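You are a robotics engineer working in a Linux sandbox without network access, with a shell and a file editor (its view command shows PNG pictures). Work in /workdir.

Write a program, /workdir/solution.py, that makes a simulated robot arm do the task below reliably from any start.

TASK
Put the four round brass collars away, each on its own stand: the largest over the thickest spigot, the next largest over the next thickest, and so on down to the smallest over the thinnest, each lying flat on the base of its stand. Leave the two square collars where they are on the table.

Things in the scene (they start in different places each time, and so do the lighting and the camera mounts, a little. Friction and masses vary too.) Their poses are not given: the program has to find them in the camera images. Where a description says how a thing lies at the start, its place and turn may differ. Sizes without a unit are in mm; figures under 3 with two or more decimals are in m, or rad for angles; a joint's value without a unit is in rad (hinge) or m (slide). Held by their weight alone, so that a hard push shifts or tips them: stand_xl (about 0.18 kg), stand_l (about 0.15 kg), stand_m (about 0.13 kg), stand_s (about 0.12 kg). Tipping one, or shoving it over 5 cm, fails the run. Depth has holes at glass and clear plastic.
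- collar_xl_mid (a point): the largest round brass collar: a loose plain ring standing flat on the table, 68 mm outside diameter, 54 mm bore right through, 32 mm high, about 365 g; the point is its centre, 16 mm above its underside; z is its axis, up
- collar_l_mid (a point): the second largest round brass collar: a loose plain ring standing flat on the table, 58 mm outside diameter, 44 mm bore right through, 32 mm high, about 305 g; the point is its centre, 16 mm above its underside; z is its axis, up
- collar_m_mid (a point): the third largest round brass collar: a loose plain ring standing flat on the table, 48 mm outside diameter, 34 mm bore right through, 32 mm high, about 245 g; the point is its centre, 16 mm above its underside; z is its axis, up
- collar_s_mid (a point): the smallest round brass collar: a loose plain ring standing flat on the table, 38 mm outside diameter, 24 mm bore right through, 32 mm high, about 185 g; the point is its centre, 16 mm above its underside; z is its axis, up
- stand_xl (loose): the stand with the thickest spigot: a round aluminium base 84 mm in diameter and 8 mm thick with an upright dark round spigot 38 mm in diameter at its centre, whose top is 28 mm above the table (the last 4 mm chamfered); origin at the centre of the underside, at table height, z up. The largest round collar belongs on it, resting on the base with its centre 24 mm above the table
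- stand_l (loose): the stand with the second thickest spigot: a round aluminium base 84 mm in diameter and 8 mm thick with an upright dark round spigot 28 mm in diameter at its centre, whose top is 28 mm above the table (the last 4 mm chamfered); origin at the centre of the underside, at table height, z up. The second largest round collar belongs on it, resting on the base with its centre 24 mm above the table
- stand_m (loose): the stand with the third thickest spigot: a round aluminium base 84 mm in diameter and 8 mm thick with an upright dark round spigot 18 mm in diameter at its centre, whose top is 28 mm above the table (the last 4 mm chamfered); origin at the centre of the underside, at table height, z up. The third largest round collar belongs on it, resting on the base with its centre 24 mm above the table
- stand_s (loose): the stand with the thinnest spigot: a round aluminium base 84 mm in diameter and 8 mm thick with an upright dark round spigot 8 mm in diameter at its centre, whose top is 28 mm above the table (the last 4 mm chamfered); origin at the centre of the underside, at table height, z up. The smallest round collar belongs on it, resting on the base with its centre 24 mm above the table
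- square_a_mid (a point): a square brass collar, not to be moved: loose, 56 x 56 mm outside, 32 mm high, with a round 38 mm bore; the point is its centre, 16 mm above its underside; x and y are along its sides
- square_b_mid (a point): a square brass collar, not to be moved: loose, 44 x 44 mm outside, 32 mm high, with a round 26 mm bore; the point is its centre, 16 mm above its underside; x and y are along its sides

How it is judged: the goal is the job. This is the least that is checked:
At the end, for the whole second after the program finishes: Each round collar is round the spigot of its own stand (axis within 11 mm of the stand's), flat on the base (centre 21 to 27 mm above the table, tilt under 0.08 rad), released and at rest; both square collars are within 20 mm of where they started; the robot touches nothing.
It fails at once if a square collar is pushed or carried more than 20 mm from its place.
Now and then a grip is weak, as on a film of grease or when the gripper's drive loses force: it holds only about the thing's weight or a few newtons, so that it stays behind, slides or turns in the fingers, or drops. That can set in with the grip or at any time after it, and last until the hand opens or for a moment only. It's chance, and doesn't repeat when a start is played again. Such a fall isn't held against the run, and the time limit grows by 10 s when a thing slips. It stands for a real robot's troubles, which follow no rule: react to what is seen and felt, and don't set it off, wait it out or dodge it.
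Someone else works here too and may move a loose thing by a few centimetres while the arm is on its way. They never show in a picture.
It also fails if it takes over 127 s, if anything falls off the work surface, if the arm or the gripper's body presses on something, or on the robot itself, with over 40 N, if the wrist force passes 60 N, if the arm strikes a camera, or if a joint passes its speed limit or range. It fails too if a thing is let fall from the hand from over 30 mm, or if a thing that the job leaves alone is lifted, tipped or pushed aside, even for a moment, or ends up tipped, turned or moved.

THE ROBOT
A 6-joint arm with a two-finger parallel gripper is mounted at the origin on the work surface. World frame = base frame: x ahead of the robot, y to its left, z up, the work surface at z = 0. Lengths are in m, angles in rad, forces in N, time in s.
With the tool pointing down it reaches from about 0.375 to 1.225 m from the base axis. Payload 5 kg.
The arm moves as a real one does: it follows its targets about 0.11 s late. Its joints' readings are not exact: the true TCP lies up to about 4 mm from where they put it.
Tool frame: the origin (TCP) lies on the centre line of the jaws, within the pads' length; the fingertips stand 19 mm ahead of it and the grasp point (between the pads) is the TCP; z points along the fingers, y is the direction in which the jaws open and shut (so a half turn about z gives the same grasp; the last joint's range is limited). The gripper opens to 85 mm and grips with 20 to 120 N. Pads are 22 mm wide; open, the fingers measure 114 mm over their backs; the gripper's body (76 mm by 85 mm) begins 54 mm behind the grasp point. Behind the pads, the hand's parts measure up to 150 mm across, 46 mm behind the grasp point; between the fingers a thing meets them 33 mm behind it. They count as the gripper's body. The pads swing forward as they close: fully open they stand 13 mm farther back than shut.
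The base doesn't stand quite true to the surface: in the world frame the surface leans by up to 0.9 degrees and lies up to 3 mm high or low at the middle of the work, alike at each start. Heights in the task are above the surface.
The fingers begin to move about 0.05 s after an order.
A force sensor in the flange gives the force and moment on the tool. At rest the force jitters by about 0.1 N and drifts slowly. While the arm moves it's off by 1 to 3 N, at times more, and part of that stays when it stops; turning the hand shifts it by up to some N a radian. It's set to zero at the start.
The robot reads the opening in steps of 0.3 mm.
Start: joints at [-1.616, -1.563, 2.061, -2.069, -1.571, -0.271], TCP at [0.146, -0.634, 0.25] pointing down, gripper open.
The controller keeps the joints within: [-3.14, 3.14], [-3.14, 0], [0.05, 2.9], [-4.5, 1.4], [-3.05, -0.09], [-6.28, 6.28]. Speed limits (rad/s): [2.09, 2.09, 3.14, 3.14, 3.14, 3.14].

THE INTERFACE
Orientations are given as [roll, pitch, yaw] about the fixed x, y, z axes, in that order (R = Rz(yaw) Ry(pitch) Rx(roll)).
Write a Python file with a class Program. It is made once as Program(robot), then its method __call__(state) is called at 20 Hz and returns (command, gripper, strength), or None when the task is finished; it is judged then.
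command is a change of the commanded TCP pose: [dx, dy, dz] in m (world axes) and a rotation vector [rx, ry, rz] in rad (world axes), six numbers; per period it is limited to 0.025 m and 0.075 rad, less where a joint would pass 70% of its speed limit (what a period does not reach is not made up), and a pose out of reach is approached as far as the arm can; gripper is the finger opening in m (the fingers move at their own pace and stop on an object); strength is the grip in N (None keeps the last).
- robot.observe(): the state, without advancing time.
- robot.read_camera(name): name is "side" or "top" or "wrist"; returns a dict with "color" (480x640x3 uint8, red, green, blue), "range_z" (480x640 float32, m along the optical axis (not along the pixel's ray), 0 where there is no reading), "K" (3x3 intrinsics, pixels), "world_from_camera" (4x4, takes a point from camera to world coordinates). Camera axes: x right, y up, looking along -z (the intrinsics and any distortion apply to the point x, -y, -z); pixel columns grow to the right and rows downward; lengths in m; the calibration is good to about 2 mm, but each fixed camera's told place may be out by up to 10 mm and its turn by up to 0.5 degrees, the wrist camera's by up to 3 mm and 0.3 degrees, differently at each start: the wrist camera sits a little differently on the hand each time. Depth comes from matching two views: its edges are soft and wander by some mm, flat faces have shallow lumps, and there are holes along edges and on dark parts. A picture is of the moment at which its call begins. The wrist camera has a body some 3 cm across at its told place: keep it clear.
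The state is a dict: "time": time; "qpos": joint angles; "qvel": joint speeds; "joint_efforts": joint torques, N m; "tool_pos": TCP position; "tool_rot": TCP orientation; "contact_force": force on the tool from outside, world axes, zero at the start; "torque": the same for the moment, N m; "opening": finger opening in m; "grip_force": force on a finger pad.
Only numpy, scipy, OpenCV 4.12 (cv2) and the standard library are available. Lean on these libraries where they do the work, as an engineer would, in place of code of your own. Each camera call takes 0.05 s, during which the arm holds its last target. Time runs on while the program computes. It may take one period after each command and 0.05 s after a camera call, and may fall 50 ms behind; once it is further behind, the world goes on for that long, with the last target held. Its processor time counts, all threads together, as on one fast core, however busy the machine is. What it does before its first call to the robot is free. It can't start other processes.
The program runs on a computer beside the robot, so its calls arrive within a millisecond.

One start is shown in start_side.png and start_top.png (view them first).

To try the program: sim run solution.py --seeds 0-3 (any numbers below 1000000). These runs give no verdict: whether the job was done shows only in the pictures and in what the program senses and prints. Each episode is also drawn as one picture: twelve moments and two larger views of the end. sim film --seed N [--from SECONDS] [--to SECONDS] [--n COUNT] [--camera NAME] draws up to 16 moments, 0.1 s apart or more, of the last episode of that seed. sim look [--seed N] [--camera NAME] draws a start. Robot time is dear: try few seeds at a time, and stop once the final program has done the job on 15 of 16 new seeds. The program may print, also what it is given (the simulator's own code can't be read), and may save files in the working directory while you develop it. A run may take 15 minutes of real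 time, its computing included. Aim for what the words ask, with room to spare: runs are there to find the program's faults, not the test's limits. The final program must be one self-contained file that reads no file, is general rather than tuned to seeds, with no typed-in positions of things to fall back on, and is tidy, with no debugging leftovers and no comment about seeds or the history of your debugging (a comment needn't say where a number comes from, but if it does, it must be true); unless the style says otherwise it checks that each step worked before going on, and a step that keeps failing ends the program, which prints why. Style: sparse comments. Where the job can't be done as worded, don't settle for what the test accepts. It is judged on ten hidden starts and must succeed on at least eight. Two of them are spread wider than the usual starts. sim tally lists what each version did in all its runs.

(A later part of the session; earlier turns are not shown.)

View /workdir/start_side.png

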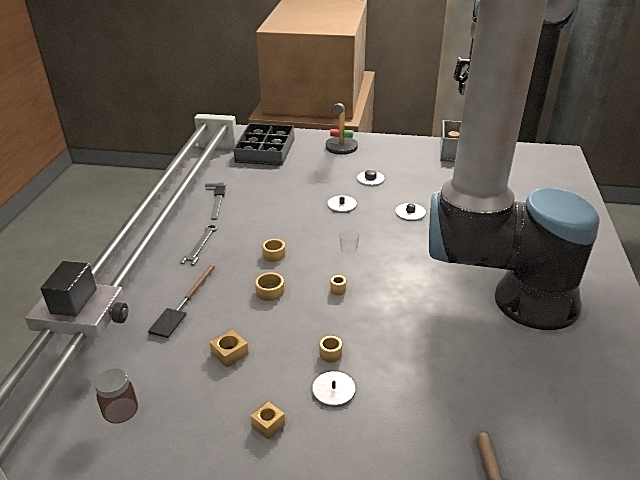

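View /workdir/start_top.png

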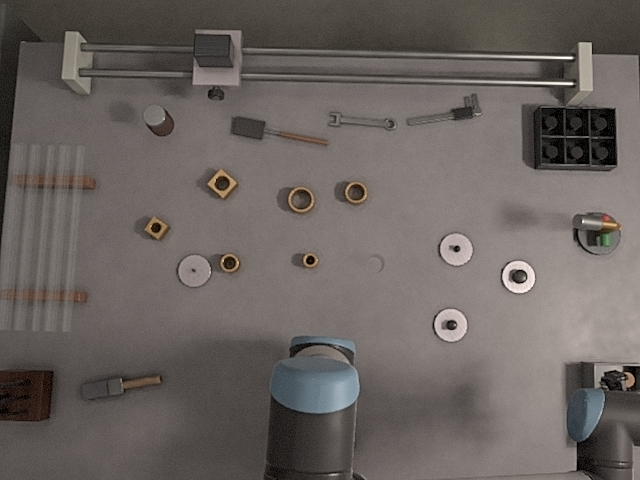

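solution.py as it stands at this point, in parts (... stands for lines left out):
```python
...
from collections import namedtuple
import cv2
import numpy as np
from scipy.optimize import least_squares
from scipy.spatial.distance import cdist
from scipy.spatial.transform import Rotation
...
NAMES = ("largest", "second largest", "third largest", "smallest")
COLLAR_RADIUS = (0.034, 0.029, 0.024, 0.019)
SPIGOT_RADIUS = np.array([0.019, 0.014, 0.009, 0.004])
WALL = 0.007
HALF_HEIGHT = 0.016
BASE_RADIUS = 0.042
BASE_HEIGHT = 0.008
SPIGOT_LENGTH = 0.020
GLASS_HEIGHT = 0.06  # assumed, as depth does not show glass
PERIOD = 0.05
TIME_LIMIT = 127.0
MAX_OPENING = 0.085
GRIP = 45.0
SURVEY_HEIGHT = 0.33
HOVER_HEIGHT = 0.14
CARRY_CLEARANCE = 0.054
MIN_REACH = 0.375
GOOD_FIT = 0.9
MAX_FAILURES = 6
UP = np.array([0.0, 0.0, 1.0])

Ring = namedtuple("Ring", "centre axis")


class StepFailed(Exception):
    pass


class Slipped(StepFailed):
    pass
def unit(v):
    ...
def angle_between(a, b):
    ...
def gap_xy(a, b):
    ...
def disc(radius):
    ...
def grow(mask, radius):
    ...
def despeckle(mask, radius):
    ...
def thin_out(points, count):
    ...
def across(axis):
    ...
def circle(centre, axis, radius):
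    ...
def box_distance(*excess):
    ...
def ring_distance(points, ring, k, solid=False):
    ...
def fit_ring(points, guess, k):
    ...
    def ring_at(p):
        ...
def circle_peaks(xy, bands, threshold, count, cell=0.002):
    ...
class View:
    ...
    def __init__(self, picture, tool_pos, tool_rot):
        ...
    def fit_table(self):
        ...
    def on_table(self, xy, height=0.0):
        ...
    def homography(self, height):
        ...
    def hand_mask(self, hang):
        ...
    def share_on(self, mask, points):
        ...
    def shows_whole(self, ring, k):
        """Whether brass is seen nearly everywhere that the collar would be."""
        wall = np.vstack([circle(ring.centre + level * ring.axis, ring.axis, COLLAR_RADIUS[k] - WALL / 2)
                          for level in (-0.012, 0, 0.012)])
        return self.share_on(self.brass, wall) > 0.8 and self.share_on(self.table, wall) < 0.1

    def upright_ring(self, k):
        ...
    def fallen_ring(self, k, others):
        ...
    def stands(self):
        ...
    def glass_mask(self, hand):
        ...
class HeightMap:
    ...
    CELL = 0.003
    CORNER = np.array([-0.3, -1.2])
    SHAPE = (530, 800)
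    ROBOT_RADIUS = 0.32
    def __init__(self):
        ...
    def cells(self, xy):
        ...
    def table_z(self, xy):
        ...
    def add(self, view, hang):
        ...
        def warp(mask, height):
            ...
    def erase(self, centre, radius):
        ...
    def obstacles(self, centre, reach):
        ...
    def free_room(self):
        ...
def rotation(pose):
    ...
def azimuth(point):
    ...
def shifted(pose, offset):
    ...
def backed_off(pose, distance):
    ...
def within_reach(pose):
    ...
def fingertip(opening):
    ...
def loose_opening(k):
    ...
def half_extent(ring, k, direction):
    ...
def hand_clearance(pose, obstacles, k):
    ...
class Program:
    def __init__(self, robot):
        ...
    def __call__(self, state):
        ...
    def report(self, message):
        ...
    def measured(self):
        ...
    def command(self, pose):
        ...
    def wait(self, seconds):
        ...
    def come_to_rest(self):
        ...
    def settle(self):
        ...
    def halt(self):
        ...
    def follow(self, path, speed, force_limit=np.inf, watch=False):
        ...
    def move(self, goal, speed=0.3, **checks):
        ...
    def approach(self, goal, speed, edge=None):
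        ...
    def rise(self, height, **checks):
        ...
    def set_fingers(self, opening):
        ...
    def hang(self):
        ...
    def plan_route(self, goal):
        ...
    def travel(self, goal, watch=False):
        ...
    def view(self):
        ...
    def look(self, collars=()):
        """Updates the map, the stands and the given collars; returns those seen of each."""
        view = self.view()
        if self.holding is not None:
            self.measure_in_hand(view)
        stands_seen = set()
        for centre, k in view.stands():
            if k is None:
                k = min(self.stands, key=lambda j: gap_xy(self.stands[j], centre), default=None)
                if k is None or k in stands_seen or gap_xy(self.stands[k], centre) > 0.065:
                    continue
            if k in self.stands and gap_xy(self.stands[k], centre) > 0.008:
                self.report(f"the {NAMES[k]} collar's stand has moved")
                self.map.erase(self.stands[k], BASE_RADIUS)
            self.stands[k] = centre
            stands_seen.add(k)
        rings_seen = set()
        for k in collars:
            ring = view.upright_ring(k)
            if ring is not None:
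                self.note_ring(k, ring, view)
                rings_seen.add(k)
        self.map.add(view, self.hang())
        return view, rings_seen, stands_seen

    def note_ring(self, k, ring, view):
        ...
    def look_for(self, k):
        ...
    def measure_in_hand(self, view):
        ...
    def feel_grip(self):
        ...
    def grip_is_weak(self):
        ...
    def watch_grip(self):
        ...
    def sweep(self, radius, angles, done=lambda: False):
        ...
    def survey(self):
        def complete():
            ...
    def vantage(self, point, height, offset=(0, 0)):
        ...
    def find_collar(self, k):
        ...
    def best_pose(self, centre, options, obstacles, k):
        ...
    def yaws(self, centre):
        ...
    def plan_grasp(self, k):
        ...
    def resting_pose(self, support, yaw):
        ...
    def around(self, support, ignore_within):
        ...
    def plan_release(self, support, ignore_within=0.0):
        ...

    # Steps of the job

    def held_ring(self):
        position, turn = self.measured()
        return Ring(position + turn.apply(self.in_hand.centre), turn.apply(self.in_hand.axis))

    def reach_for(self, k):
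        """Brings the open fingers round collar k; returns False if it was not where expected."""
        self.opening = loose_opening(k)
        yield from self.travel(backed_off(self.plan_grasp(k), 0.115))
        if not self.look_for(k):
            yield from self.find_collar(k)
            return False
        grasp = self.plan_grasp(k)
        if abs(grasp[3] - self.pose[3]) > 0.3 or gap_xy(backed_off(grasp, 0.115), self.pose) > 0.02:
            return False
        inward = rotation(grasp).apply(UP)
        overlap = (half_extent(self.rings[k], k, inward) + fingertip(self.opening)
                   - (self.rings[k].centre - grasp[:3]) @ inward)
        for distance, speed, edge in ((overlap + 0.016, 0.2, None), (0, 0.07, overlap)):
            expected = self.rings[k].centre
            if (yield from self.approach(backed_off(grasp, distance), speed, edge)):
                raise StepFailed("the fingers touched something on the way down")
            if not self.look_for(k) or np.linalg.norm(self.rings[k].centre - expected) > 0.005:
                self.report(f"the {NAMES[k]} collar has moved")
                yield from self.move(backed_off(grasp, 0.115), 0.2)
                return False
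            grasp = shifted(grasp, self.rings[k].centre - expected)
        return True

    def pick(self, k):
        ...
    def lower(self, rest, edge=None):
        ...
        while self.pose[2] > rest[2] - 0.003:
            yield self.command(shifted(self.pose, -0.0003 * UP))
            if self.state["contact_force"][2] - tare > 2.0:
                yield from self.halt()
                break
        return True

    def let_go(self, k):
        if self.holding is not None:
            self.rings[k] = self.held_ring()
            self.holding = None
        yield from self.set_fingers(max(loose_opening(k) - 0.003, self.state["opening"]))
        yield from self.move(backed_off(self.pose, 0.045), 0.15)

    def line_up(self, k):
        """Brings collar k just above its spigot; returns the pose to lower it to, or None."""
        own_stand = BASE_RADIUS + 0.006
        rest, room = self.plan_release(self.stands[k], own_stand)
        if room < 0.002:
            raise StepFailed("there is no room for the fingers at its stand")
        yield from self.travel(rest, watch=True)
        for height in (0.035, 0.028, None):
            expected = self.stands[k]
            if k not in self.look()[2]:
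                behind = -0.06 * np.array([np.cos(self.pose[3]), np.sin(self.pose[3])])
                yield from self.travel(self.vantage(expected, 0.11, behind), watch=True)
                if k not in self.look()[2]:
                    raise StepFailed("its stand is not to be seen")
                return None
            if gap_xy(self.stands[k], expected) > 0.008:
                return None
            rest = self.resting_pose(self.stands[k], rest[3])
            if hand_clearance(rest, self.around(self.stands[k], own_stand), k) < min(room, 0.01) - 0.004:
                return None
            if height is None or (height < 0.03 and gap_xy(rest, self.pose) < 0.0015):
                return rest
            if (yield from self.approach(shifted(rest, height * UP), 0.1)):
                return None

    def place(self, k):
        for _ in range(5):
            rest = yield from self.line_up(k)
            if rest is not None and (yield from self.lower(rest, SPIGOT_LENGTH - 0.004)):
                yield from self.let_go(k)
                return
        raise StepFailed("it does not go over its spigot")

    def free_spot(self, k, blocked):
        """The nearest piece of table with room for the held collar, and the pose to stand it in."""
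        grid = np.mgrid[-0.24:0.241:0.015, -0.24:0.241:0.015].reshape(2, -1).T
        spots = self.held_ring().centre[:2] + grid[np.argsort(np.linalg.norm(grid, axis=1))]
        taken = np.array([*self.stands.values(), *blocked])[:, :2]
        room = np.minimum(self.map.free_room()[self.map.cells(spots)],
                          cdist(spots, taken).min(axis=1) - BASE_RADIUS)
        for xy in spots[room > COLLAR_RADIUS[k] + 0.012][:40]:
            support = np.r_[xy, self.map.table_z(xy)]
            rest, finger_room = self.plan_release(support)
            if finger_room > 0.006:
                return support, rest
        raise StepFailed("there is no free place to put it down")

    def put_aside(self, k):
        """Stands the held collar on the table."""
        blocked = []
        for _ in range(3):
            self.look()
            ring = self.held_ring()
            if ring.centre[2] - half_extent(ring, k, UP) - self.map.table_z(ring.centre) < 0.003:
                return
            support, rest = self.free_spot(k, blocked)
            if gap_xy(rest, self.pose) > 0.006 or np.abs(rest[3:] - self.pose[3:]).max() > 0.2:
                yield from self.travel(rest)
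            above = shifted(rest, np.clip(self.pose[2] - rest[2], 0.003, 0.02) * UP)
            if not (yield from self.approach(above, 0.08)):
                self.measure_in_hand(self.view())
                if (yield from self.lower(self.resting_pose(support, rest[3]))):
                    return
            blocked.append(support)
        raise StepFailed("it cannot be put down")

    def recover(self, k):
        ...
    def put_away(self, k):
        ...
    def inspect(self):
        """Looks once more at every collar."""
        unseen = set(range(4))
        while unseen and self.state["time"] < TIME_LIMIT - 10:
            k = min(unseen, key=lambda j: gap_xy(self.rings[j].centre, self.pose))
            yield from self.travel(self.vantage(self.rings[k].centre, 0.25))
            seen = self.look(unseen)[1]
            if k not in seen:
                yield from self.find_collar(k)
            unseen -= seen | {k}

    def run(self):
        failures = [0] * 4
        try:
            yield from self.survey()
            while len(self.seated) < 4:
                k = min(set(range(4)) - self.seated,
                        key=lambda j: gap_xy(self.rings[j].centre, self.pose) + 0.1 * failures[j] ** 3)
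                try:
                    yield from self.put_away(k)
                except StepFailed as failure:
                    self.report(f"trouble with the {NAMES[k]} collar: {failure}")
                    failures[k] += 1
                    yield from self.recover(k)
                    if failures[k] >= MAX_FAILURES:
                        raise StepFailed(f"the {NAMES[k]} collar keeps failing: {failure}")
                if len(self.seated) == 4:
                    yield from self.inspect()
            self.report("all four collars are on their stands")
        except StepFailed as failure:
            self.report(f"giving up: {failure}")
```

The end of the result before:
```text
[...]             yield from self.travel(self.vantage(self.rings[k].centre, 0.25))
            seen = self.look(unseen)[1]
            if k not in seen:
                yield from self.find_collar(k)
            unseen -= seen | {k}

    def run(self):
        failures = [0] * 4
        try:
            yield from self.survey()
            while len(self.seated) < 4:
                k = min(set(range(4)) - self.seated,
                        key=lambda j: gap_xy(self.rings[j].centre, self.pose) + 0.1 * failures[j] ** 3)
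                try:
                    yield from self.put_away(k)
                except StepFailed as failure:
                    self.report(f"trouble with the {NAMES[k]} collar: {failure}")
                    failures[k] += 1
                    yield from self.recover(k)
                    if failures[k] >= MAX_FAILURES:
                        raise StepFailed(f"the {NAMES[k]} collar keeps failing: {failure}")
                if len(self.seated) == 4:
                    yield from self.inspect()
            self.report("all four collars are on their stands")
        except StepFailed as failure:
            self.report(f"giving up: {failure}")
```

```bash
cd /workdir; cat > sab3.py <<'EOF'

_Dev = Program
class Program(_Dev):
    def lower(s,rest,edge=None):
        s.n=getattr(s,'n',-1)+1; v=[0.02,0.03,0.04,0.05][min(s.n,3)]
        yield from s.approach(shifted(rest,0.012*UP),0.05)
        F0=s.state['contact_force'].copy(); i=len(s.log)
        t=yield from s.move(shifted(rest,-0.010*UP),v,force_limit=5.0 if s.n!=1 else 10.0)
        yield from s.wait(0.4)
        print('TEST',v,t,[round(float(l[0]['contact_force'][2]-F0[2])) for l in s.log[-12:]])
        return True
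    def inspect(s):
        yield from s.wait(0.05)
EOF
cat solution.py devtail.py sab3.py > devsab.py; sim run devsab.py --seeds 14
```

```text
seed 14: stopped at 62.75 s: the force at the wrist passed 60 N (62.75 s, 0.35 s of it while the program computed)
  peaks (forces smoothed over 0.04 s; joint_speed as a share of its limit): {'wrist_N': 61.26, 'joint_speed': 0.32}
  printed:
    TEST 0.02 True [-1, 0, 0, 26, 33, 11, 7, 6, 6, 6, 5, 6]
      23.7 s: the second largest collar is on its stand
    TEST 0.03 True [0, 0, 0, 22, 33, 12, 5, 3, 4, 4, 3, 3]
      38.3 s: the smallest collar is on its stand
    TEST 0.04 True [0, -1, 0, 42, 45, 13, 8, 6, 6, 6, 6, 6]
      51.5 s: the third largest collar is on its stand
seed 14 drawn, picture: /workdir/pics/film_18_14.png
1 run
```

```bash
cd /workdir; python3 - <<'EOF'
s=open('solution.py').read()
def rep(a,b):
    global s
    assert s.count(a)==1,(s.count(a),a)
    s=s.replace(a,b)
def between(a,b): return s[s.index(a):s.index(b)]
rep(between("    def lower(","    def let_go("),'''    def lower(self, support):
        """Lowers the held collar until it bears; returns whether that is on the support."""
        rest = self.resting_pose(support, self.pose[3])
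        # Slow enough to stop well within the wrist's force limit if the collar has slid down.
        if (yield from self.approach(shifted(rest, 0.002 * UP), 0.025)):
            self.measure_in_hand(self.view())
            return self.underside() < support[2] + 0.004
        tare = self.state["contact_force"][2]
        while self.pose[2] > rest[2] - 0.003:
            yield self.command(shifted(self.pose, -0.0003 * UP))
            if self.state["contact_force"][2] - tare > 2.0:
                yield from self.halt()
                break
        return True

''')
rep('''    def reach_for(self, k):''','''    def underside(self):
        ring = self.held_ring()
        return ring.centre[2] - half_extent(ring, self.holding, UP)

    def reach_for(self, k):''')
rep(between("    def line_up(","    def free_spot("),'''    def line_up(self, k):
        """Brings collar k just above its spigot; returns False if that needs another go."""
        own_stand = BASE_RADIUS + 0.006
        rest, room = self.plan_release(self.stands[k], own_stand)
        if room < 0.002:
            raise StepFailed("there is no room for the fingers at its stand")
        yield from self.travel(rest, watch=True)
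        for _ in range(4):
            expected = self.stands[k]
            if k not in self.look().stands:
                behind = -0.06 * np.array([np.cos(self.pose[3]), np.sin(self.pose[3])])
                yield from self.travel(self.vantage(expected, 0.11, behind), watch=True)
                if k not in self.look().stands:
                    raise StepFailed("its stand is not to be seen")
                return False
            rest = self.resting_pose(self.stands[k], rest[3])
            room_now = hand_clearance(rest, self.around(self.stands[k], own_stand), k)
            if gap_xy(self.stands[k], expected) > 0.008 or room_now < min(room, 0.01) - 0.004:
                return False
            above = shifted(rest, (SPIGOT_LENGTH + 0.008) * UP)
            if gap_xy(above, self.pose) < 0.0015 and self.pose[2] < above[2] + 0.003:
                return True
            if (yield from self.approach(above, 0.1)):
                return False
        return False

    def place(self, k):
        for _ in range(5):
            if (yield from self.line_up(k)) and (yield from self.lower(self.stands[k])):
                yield from self.let_go(k)
                return
        raise StepFailed("it does not go over its spigot")

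''')
rep('''            ring = self.held_ring()
            if ring.centre[2] - half_extent(ring, k, UP) - self.map.table_z(ring.centre) < 0.003:
''','''            if self.underside() < self.map.table_z(self.pose) + 0.003:
''')
rep("self.lower(self.resting_pose(support, rest[3]))","self.lower(support)")
rep('''Ring = namedtuple("Ring", "centre axis")
''','''Ring = namedtuple("Ring", "centre axis")
Sighting = namedtuple("Sighting", "view collars stands")
''')
rep("return view, rings_seen, stands_seen","return Sighting(view, rings_seen, stands_seen)")
rep("self.look(unseen)[1]","self.look(unseen).collars")
rep('''        wall = np.vstack([circle(ring.centre + level * ring.axis, ring.axis, COLLAR_RADIUS[k] - WALL / 2)
                          for level in (-0.012, 0, 0.012)])
''','''        middle = circle(ring.centre, ring.axis, COLLAR_RADIUS[k] - WALL / 2)
        wall = np.vstack([middle + level * ring.axis for level in (-0.012, 0, 0.012)])
''')
rep('''                k = min(set(range(4)) - self.seated,
                        key=lambda j: gap_xy(self.rings[j].centre, self.pose) + 0.1 * failures[j] ** 3)
''','''                k = min(set(range(4)) - self.seated, key=lambda j: (
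                    failures[j] // 2, gap_xy(self.rings[j].centre, self.pose)))
''')
open('solution.py','w').write(s)
EOF
awk 'length>100{print FILENAME": "FNR": "length}' solution.py; sed -n 325,665p solution.py; cat solution.py devtail.py > dev.py;  sim run dev.py --seeds 14-16
```

```text
        self.opaque = np.where(keep, np.maximum(self.opaque, fresh), fresh)
        self.erase(np.zeros(2), self.ROBOT_RADIUS)

        def warp(mask, height):
            grid = [[0, self.CELL, self.CORNER[0]], [self.CELL, 0, self.CORNER[1]], [0, 0, 1]]
            return cv2.warpPerspective(mask.astype(np.uint8), view.homography(height) @ grid,
                                       self.SHAPE[::-1], flags=cv2.WARP_INVERSE_MAP) > 0

        # An upright glass stands where its outline covers both its foot and its upper part.
        glass = view.glass_mask(hand)
        self.glass &= ~(warp(~hand & ~view.hole & ~grow(glass, 12), 0.02) & (fresh >= 0))
        if glass.any():
            self.glass |= grow(warp(glass, 0) & warp(glass, 0.035), 2)
        self.heights = np.maximum(self.opaque, self.glass * np.float32(GLASS_HEIGHT))

    def erase(self, centre, radius):
        row, col = self.cells(centre[:2])
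        for layer in (self.opaque, self.heights):
            cv2.circle(layer, (int(col), int(row)), int(radius / self.CELL) + 1, 0, -1)

    def obstacles(self, centre, reach):
        """Top points of everything near the centre."""
        raised = self.heights > 0.004
        xy = self.CORNER + self.CELL * np.argwhere(raised)
        points = np.c_[xy, self.heights[raised] + self.table_z(centre)]
        return points[np.linalg.norm(xy - centre[:2], axis=1) < reach]

    def free_room(self):
        """Distance from each cell to the nearest thing."""
        free = (self.heights <= 0.004).astype(np.uint8)
        return cv2.distanceTransform(free, cv2.DIST_L2, 5) * self.CELL


def rotation(pose):
    return Rotation.from_euler("xyz", [np.pi, pose[4], pose[3]])


def azimuth(point):
    return np.arctan2(point[1], point[0])


def shifted(pose, offset):
    return pose + np.r_[offset, 0, 0]


def backed_off(pose, distance):
    return shifted(pose, rotation(pose).apply([0, 0, -distance]))


def within_reach(pose):
    return MIN_REACH - 0.015 < np.hypot(*backed_off(pose, 0.28)[:2]) < 1.15


def fingertip(opening):
    """How far the fingertips stand ahead of the TCP."""
    return 0.019 - 0.013 * (opening / MAX_OPENING) ** 2


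def loose_opening(k):
    return min(MAX_OPENING, 2 * COLLAR_RADIUS[k] + 0.018)


def half_extent(ring, k, direction):
    tilt = angle_between(ring.axis, direction)
    return HALF_HEIGHT * np.cos(tilt) + COLLAR_RADIUS[k] * np.sin(tilt)


def hand_clearance(pose, obstacles, k):
    """Least distance from the obstacles to what the hand sweeps going in to collar k."""
    if len(obstacles) == 0:
        return np.inf
    x, y, z = rotation(pose).inv().apply(obstacles - pose[:3]).T
    jaw = loose_opening(k) / 2
    parts = (  # middle and half size along x, half size along y, forward end
        (0.0, 0.012, jaw + 0.0145, fingertip(2 * COLLAR_RADIUS[k])),
        (0.0, 0.016, jaw + 0.024, -0.024),
        (0.0, 0.020, 0.075, -0.040),
        (0.0, 0.038, 0.043, -0.054),
        (0.070, 0.030, 0.035, -0.100),
    )
    return min(box_distance(np.abs(x - middle) - half_x, np.abs(y) - half_y, z - end).min()
               for middle, half_x, half_y, end in parts)


class Program:
    def __init__(self, robot):
        self.robot = robot
        self.state = robot.observe()
        self.pose = np.r_[self.state["tool_pos"], self.state["tool_rot"][2], 0.0]
        self.sent = self.measured()
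        self.opening = MAX_OPENING
        self.map = HeightMap()
        self.rings = {}
        self.stands = {}
        self.seated = set()
        self.holding = None
        self.in_hand = None
        self.as_gripped = None
        self.grip_width = None
        self.steps = self.run()

    def __call__(self, state):
        self.state = state
        return next(self.steps, None)

    def report(self, message):
        print(f"{self.state['time']:6.1f} s: {message}")

    # Motion

    def measured(self):
        return np.array(self.state["tool_pos"]), Rotation.from_euler("xyz", self.state["tool_rot"])

    def command(self, pose):
        position, turn = self.sent
        self.pose, self.sent = pose, (pose[:3], rotation(pose))
        step = np.r_[pose[:3] - position, (self.sent[1] * turn.inv()).as_rotvec()]
        return step, self.opening, GRIP

    def wait(self, seconds):
        for _ in range(round(seconds / PERIOD)):
            yield self.command(self.pose)

    def come_to_rest(self):
        yield from self.wait(0.15)
        for _ in range(20):
            if np.abs(self.state["qvel"]).max() < 0.012:
                return
            yield from self.wait(PERIOD)

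    def settle(self):
        """Waits for the arm to arrive, making up what the controller left out."""
        for _ in range(5):
            yield from self.come_to_rest()
            position, turn = self.measured()
            if (np.linalg.norm(position - self.pose[:3]) < 0.001
                    and (turn * rotation(self.pose).inv()).magnitude() < 0.01):
                return
            self.sent = position, turn
        raise StepFailed("the arm does not reach its target")

    def halt(self):
        yield self.command(np.r_[self.state["tool_pos"], self.pose[3:]])

    def follow(self, path, speed, force_limit=np.inf, watch=False):
        """Runs smoothly along a path at up to the speed; returns whether a force stopped it."""
        length = np.linalg.norm(np.diff(path[:, :3], axis=0), axis=1).sum()
        turn = np.abs(path[-1, 3:] - path[0, 3:]).sum()
        duration = max(1.57 * length / speed, 1.57 * turn / 1.3, 2.0 * np.sqrt(length), PERIOD)
        ticks = int(np.ceil(duration / PERIOD))
        knots = np.linspace(0, 1, len(path))
        tare = np.array(self.state["contact_force"])
        for tick in range(1, ticks + 1):
            share = (1 - np.cos(np.pi * tick / ticks)) / 2
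            yield self.command(np.array([np.interp(share, knots, column) for column in path.T]))
            if np.linalg.norm(self.state["contact_force"] - tare) > force_limit:
                yield from self.halt()
                return True
            if self.holding is not None:
                self.feel_grip()
                if watch and (tick % 5 == 0 or self.grip_is_weak()):
                    self.watch_grip()
        return False

    def move(self, goal, speed=0.3, **checks):
        return (yield from self.follow(np.array([self.pose, goal]), speed, **checks))

    def approach(self, goal, speed, edge=None):
        """A guarded move, slow where the edge distance remains; returns whether it touched."""
        way = self.pose - goal
        distance = np.linalg.norm(way[:3])
        stages = [(goal, speed)]
        if edge is not None and distance > edge + 0.004:
            stages[:0] = [(goal + way * (edge + 0.004) / distance, speed),
                          (goal + way * (edge - 0.004) / distance, 0.016)]
        for pose, pace in stages:
            if (yield from self.move(pose, pace, force_limit=10.0)):
                return True
        yield from self.settle()
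        return False

    def rise(self, height, **checks):
        climb = self.map.table_z(self.pose) + height - self.pose[2]
        if climb > 0.001:
            yield from self.move(shifted(self.pose, climb * UP), 0.2, **checks)

    def set_fingers(self, opening):
        self.opening = opening
        for _ in range(30):
            if abs(self.state["opening"] - opening) < 0.002:
                return
            yield from self.wait(PERIOD)
        raise StepFailed("the fingers do not open")

    def hang(self):
        """How far the fingers, or the collar in them, reach beyond the TCP."""
        if self.holding is None:
            return fingertip(0)
        return self.in_hand.centre[2] + half_extent(self.in_hand, self.holding, UP)

    def plan_route(self, goal):
        """A route to the goal that keeps over free table, and the height of what it passes."""
        share = np.linspace(0, 1, 25)[:, None]
        ends = np.array([[np.hypot(*p[:2]), azimuth(p)] for p in (self.pose, goal)])
        radius, angle = (ends[0] + share * (ends[1] - ends[0])).T
        direct = np.c_[radius * np.cos(angle), radius * np.sin(angle)]
        chord = goal[:2] - self.pose[:2]
        side = np.array([-chord[1], chord[0]]) * min(1, 0.4 / (np.linalg.norm(chord) + 1e-6))
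        bends = np.linspace(-0.9, 0.9, 7) if self.holding is not None else [0]
        routes = [direct + 3 * share * (1 - share) * (a + (b - a) * share) * side
                  for a in bends for b in bends]

        things = self.map.obstacles(self.pose, np.inf)
        things[:, 2] -= self.map.table_z(self.pose)
        tall = thin_out(things[things[:, 2] > 0.043], 2000)
        room = self.map.free_room()
        best = None
        for route in routes:
            reach = np.linalg.norm(route, axis=1)
            if reach.min() < min(MIN_REACH, ends[:, 0].min()) - 0.001:
                continue
            distance = cdist(tall[:, :2], route).min(axis=1)
            highest = max(tall[distance < 0.07, 2].max(initial=0),
                          tall[distance < 0.13, 2].max(initial=0) - 0.055)
            lengths = np.linalg.norm(np.diff(route, axis=0), axis=1)
            crowding = np.clip(1 - room[self.map.cells((route[1:] + route[:-1]) / 2)] / 0.06, 0, 1)
            cost = lengths @ (1 + 6 * crowding) + 20 * max(highest - 0.04, 0)
            if best is None or cost < best[0]:
                best = cost, route, highest
        return best[1:]

    def travel(self, goal, watch=False):
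        """Goes to the goal, or to above it if the way there needs more height."""
        route, highest = self.plan_route(goal)
        tilted = max(abs(self.pose[4]), abs(goal[4])) > 0.2
        height = (0.06 if tilted else self.hang()) + max(CARRY_CLEARANCE, highest + 0.014)
        yield from self.rise(height, watch=watch)
        end = goal.copy()
        end[2] = max(goal[2], self.map.table_z(goal) + height)
        path = np.linspace(self.pose, end, len(route))
        path[:, :2] = route
        yield from self.follow(path, 0.4 if self.holding is None else 0.25, watch=watch)
        yield from self.settle()

    # Sensing

    def view(self):
        self.state = self.robot.observe()
        position, turn = self.measured()
        return View(self.robot.read_camera("wrist"), position, turn.as_matrix())

    def look(self, collars=()):
        """Updates the map, the stands and the given collars; returns those seen of each."""
        view = self.view()
        if self.holding is not None:
            self.measure_in_hand(view)
        stands_seen = set()
        for centre, k in view.stands():
            if k is None:
                k = min(self.stands, key=lambda j: gap_xy(self.stands[j], centre), default=None)
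                if k is None or k in stands_seen or gap_xy(self.stands[k], centre) > 0.065:
                    continue
            if k in self.stands and gap_xy(self.stands[k], centre) > 0.008:
                self.report(f"the {NAMES[k]} collar's stand has moved")
                self.map.erase(self.stands[k], BASE_RADIUS)
            self.stands[k] = centre
            stands_seen.add(k)
        rings_seen = set()
        for k in collars:
            ring = view.upright_ring(k)
            if ring is not None:
                self.note_ring(k, ring, view)
                rings_seen.add(k)
        self.map.add(view, self.hang())
        return Sighting(view, rings_seen, stands_seen)

    def note_ring(self, k, ring, view):
        if k in self.rings and gap_xy(self.rings[k].centre, ring.centre) > 0.008:
            self.map.erase(self.rings[k].centre, COLLAR_RADIUS[k] + 0.003)
        self.rings[k] = ring
        self.seated.discard(k)
        height = ring.centre[2] - view.on_table(ring.centre)[2]
        if (k in self.stands and gap_xy(self.stands[k], ring.centre) < 0.0105
                and abs(height - BASE_HEIGHT - HALF_HEIGHT) < 0.002
                and angle_between(ring.axis, unit(np.r_[-view.plane[:2], 1])) < 0.06):
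            self.seated.add(k)

    def look_for(self, k):
        """Looks for collar k in any attitude; returns whether it is in view."""
        view, seen, _ = self.look([k])
        if k in seen:
            return True
        ring, share = fit_ring(view.brass_points, self.rings[k], k)
        if share < GOOD_FIT or not view.shows_whole(ring, k):
            ring = view.fallen_ring(k, {j: r for j, r in self.rings.items() if j != k})
        if ring is not None:
            self.note_ring(k, ring, view)
        return ring is not None

    def measure_in_hand(self, view):
        """Updates the held collar's pose in the tool frame."""
        k = self.holding
        points = (view.brass_points - view.tool_pos) @ view.tool_rot
        points = points[np.abs(points[:, 1]) < COLLAR_RADIUS[k] + 0.005]
        for slide, turn in ((0, 0), (0.012, 0), (0.006, 0.5), (0.006, -0.5), (0.022, 0)):
            axis = Rotation.from_euler("y", turn).apply(self.in_hand.axis)
            ring, share = fit_ring(points, Ring(self.in_hand.centre + slide * UP, axis), k)
            if share > 0.8:
                self.in_hand = ring
                return True
        return False

    def feel_grip(self):
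        if self.state["opening"] < self.grip_width - 0.004:
            raise Slipped("it has left the fingers")

    def grip_is_weak(self):
        return self.state["grip_force"] < 0.3 * GRIP

    def watch_grip(self):
        if self.grip_is_weak():
            raise Slipped("the grip has gone weak")
        self.measure_in_hand(self.view())
        if (np.linalg.norm(self.in_hand.centre - self.as_gripped.centre) > 0.003
                or angle_between(self.in_hand.axis, self.as_gripped.axis) > 0.15):
            raise Slipped("it is slipping in the fingers")

    def sweep(self, radius, angles, done=lambda: False):
        for angle in np.radians(angles):
            yield from self.rise(HOVER_HEIGHT)
            yield from self.travel(np.array([radius * np.cos(angle), radius * np.sin(angle),
                                             SURVEY_HEIGHT, angle + np.pi / 2, 0]))
            self.look(range(4))
            if done():
                return

    def survey(self):
        def complete():
            return len(self.rings) == len(self.stands) == 4

        self.look()
seed 14: ran (70.93 s, 0.58 s of it while the program computed)
  peaks (forces smoothed over 0.04 s; joint_speed as a share of its limit): {'wrist_N': 16.1, 'joint_speed': 0.32}
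  printed:
      23.8 s: the second largest collar is on its stand
      38.6 s: the smallest collar is on its stand
      52.2 s: the third largest collar is on its stand
      66.1 s: the largest collar is on its stand
      69.5 s: all four collars are on their stands
    DEV offset/height mm {0: (1.7, 23.8), 1: (0.8, 23.8), 2: (2.1, 23.7), 3: (0.2, 23.8)} min room 34.9
    DEV /workdir/data/r15_26311_5270.pkl
seed 15: ran (74.41 s, 0.31 s of it while the program computed)
  peaks (forces smoothed over 0.04 s; joint_speed as a share of its limit): {'wrist_N': 19.27, 'joint_speed': 0.53}
  printed:
      15.6 s: trouble with the third largest collar: it is slipping in the fingers
      32.9 s: the third largest collar is on its stand
      44.1 s: the smallest collar is on its stand
      56.1 s: the largest collar is on its stand
      68.8 s: the second largest collar is on its stand
      72.9 s: all four collars are on their stands
    DEV offset/height mm {0: (0.9, 23.7), 1: (1.1, 23.8), 2: (0.6, 23.8), 3: (0.5, 23.9)} min room 13.6
    DEV /workdir/data/r17_26310_7948.pkl
seed 16: ran (74.26 s, 0.51 s of it while the program computed)
  peaks (forces smoothed over 0.04 s; joint_speed as a share of its limit): {'wrist_N': 13.86, 'joint_speed': 0.33}; upsets: ['collar_xl was moved 20 mm at 24.6 s']
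  printed:
      22.9 s: the second largest collar is on its stand
      36.5 s: the smallest collar is on its stand
    38.85 DEV ring 0 shifted 22 mm, axis z 1.00
      49.9 s: the largest collar is on its stand
      67.6 s: the third largest collar is on its stand
      72.9 s: all four collars are on their stands
    DEV offset/height mm {0: (1.5, 23.8), 1: (0.5, 23.7), 2: (1.3, 23.8), 3: (0.2, 23.9)} min room 20.2
    DEV /workdir/data/r16_26313_7513.pkl
seed 14 drawn, picture: /workdir/pics/film_21_14.png
seed 15 drawn, picture: /workdir/pics/film_21_15.png
seed 16 drawn, picture: /workdir/pics/film_21_16.png
3 run
```

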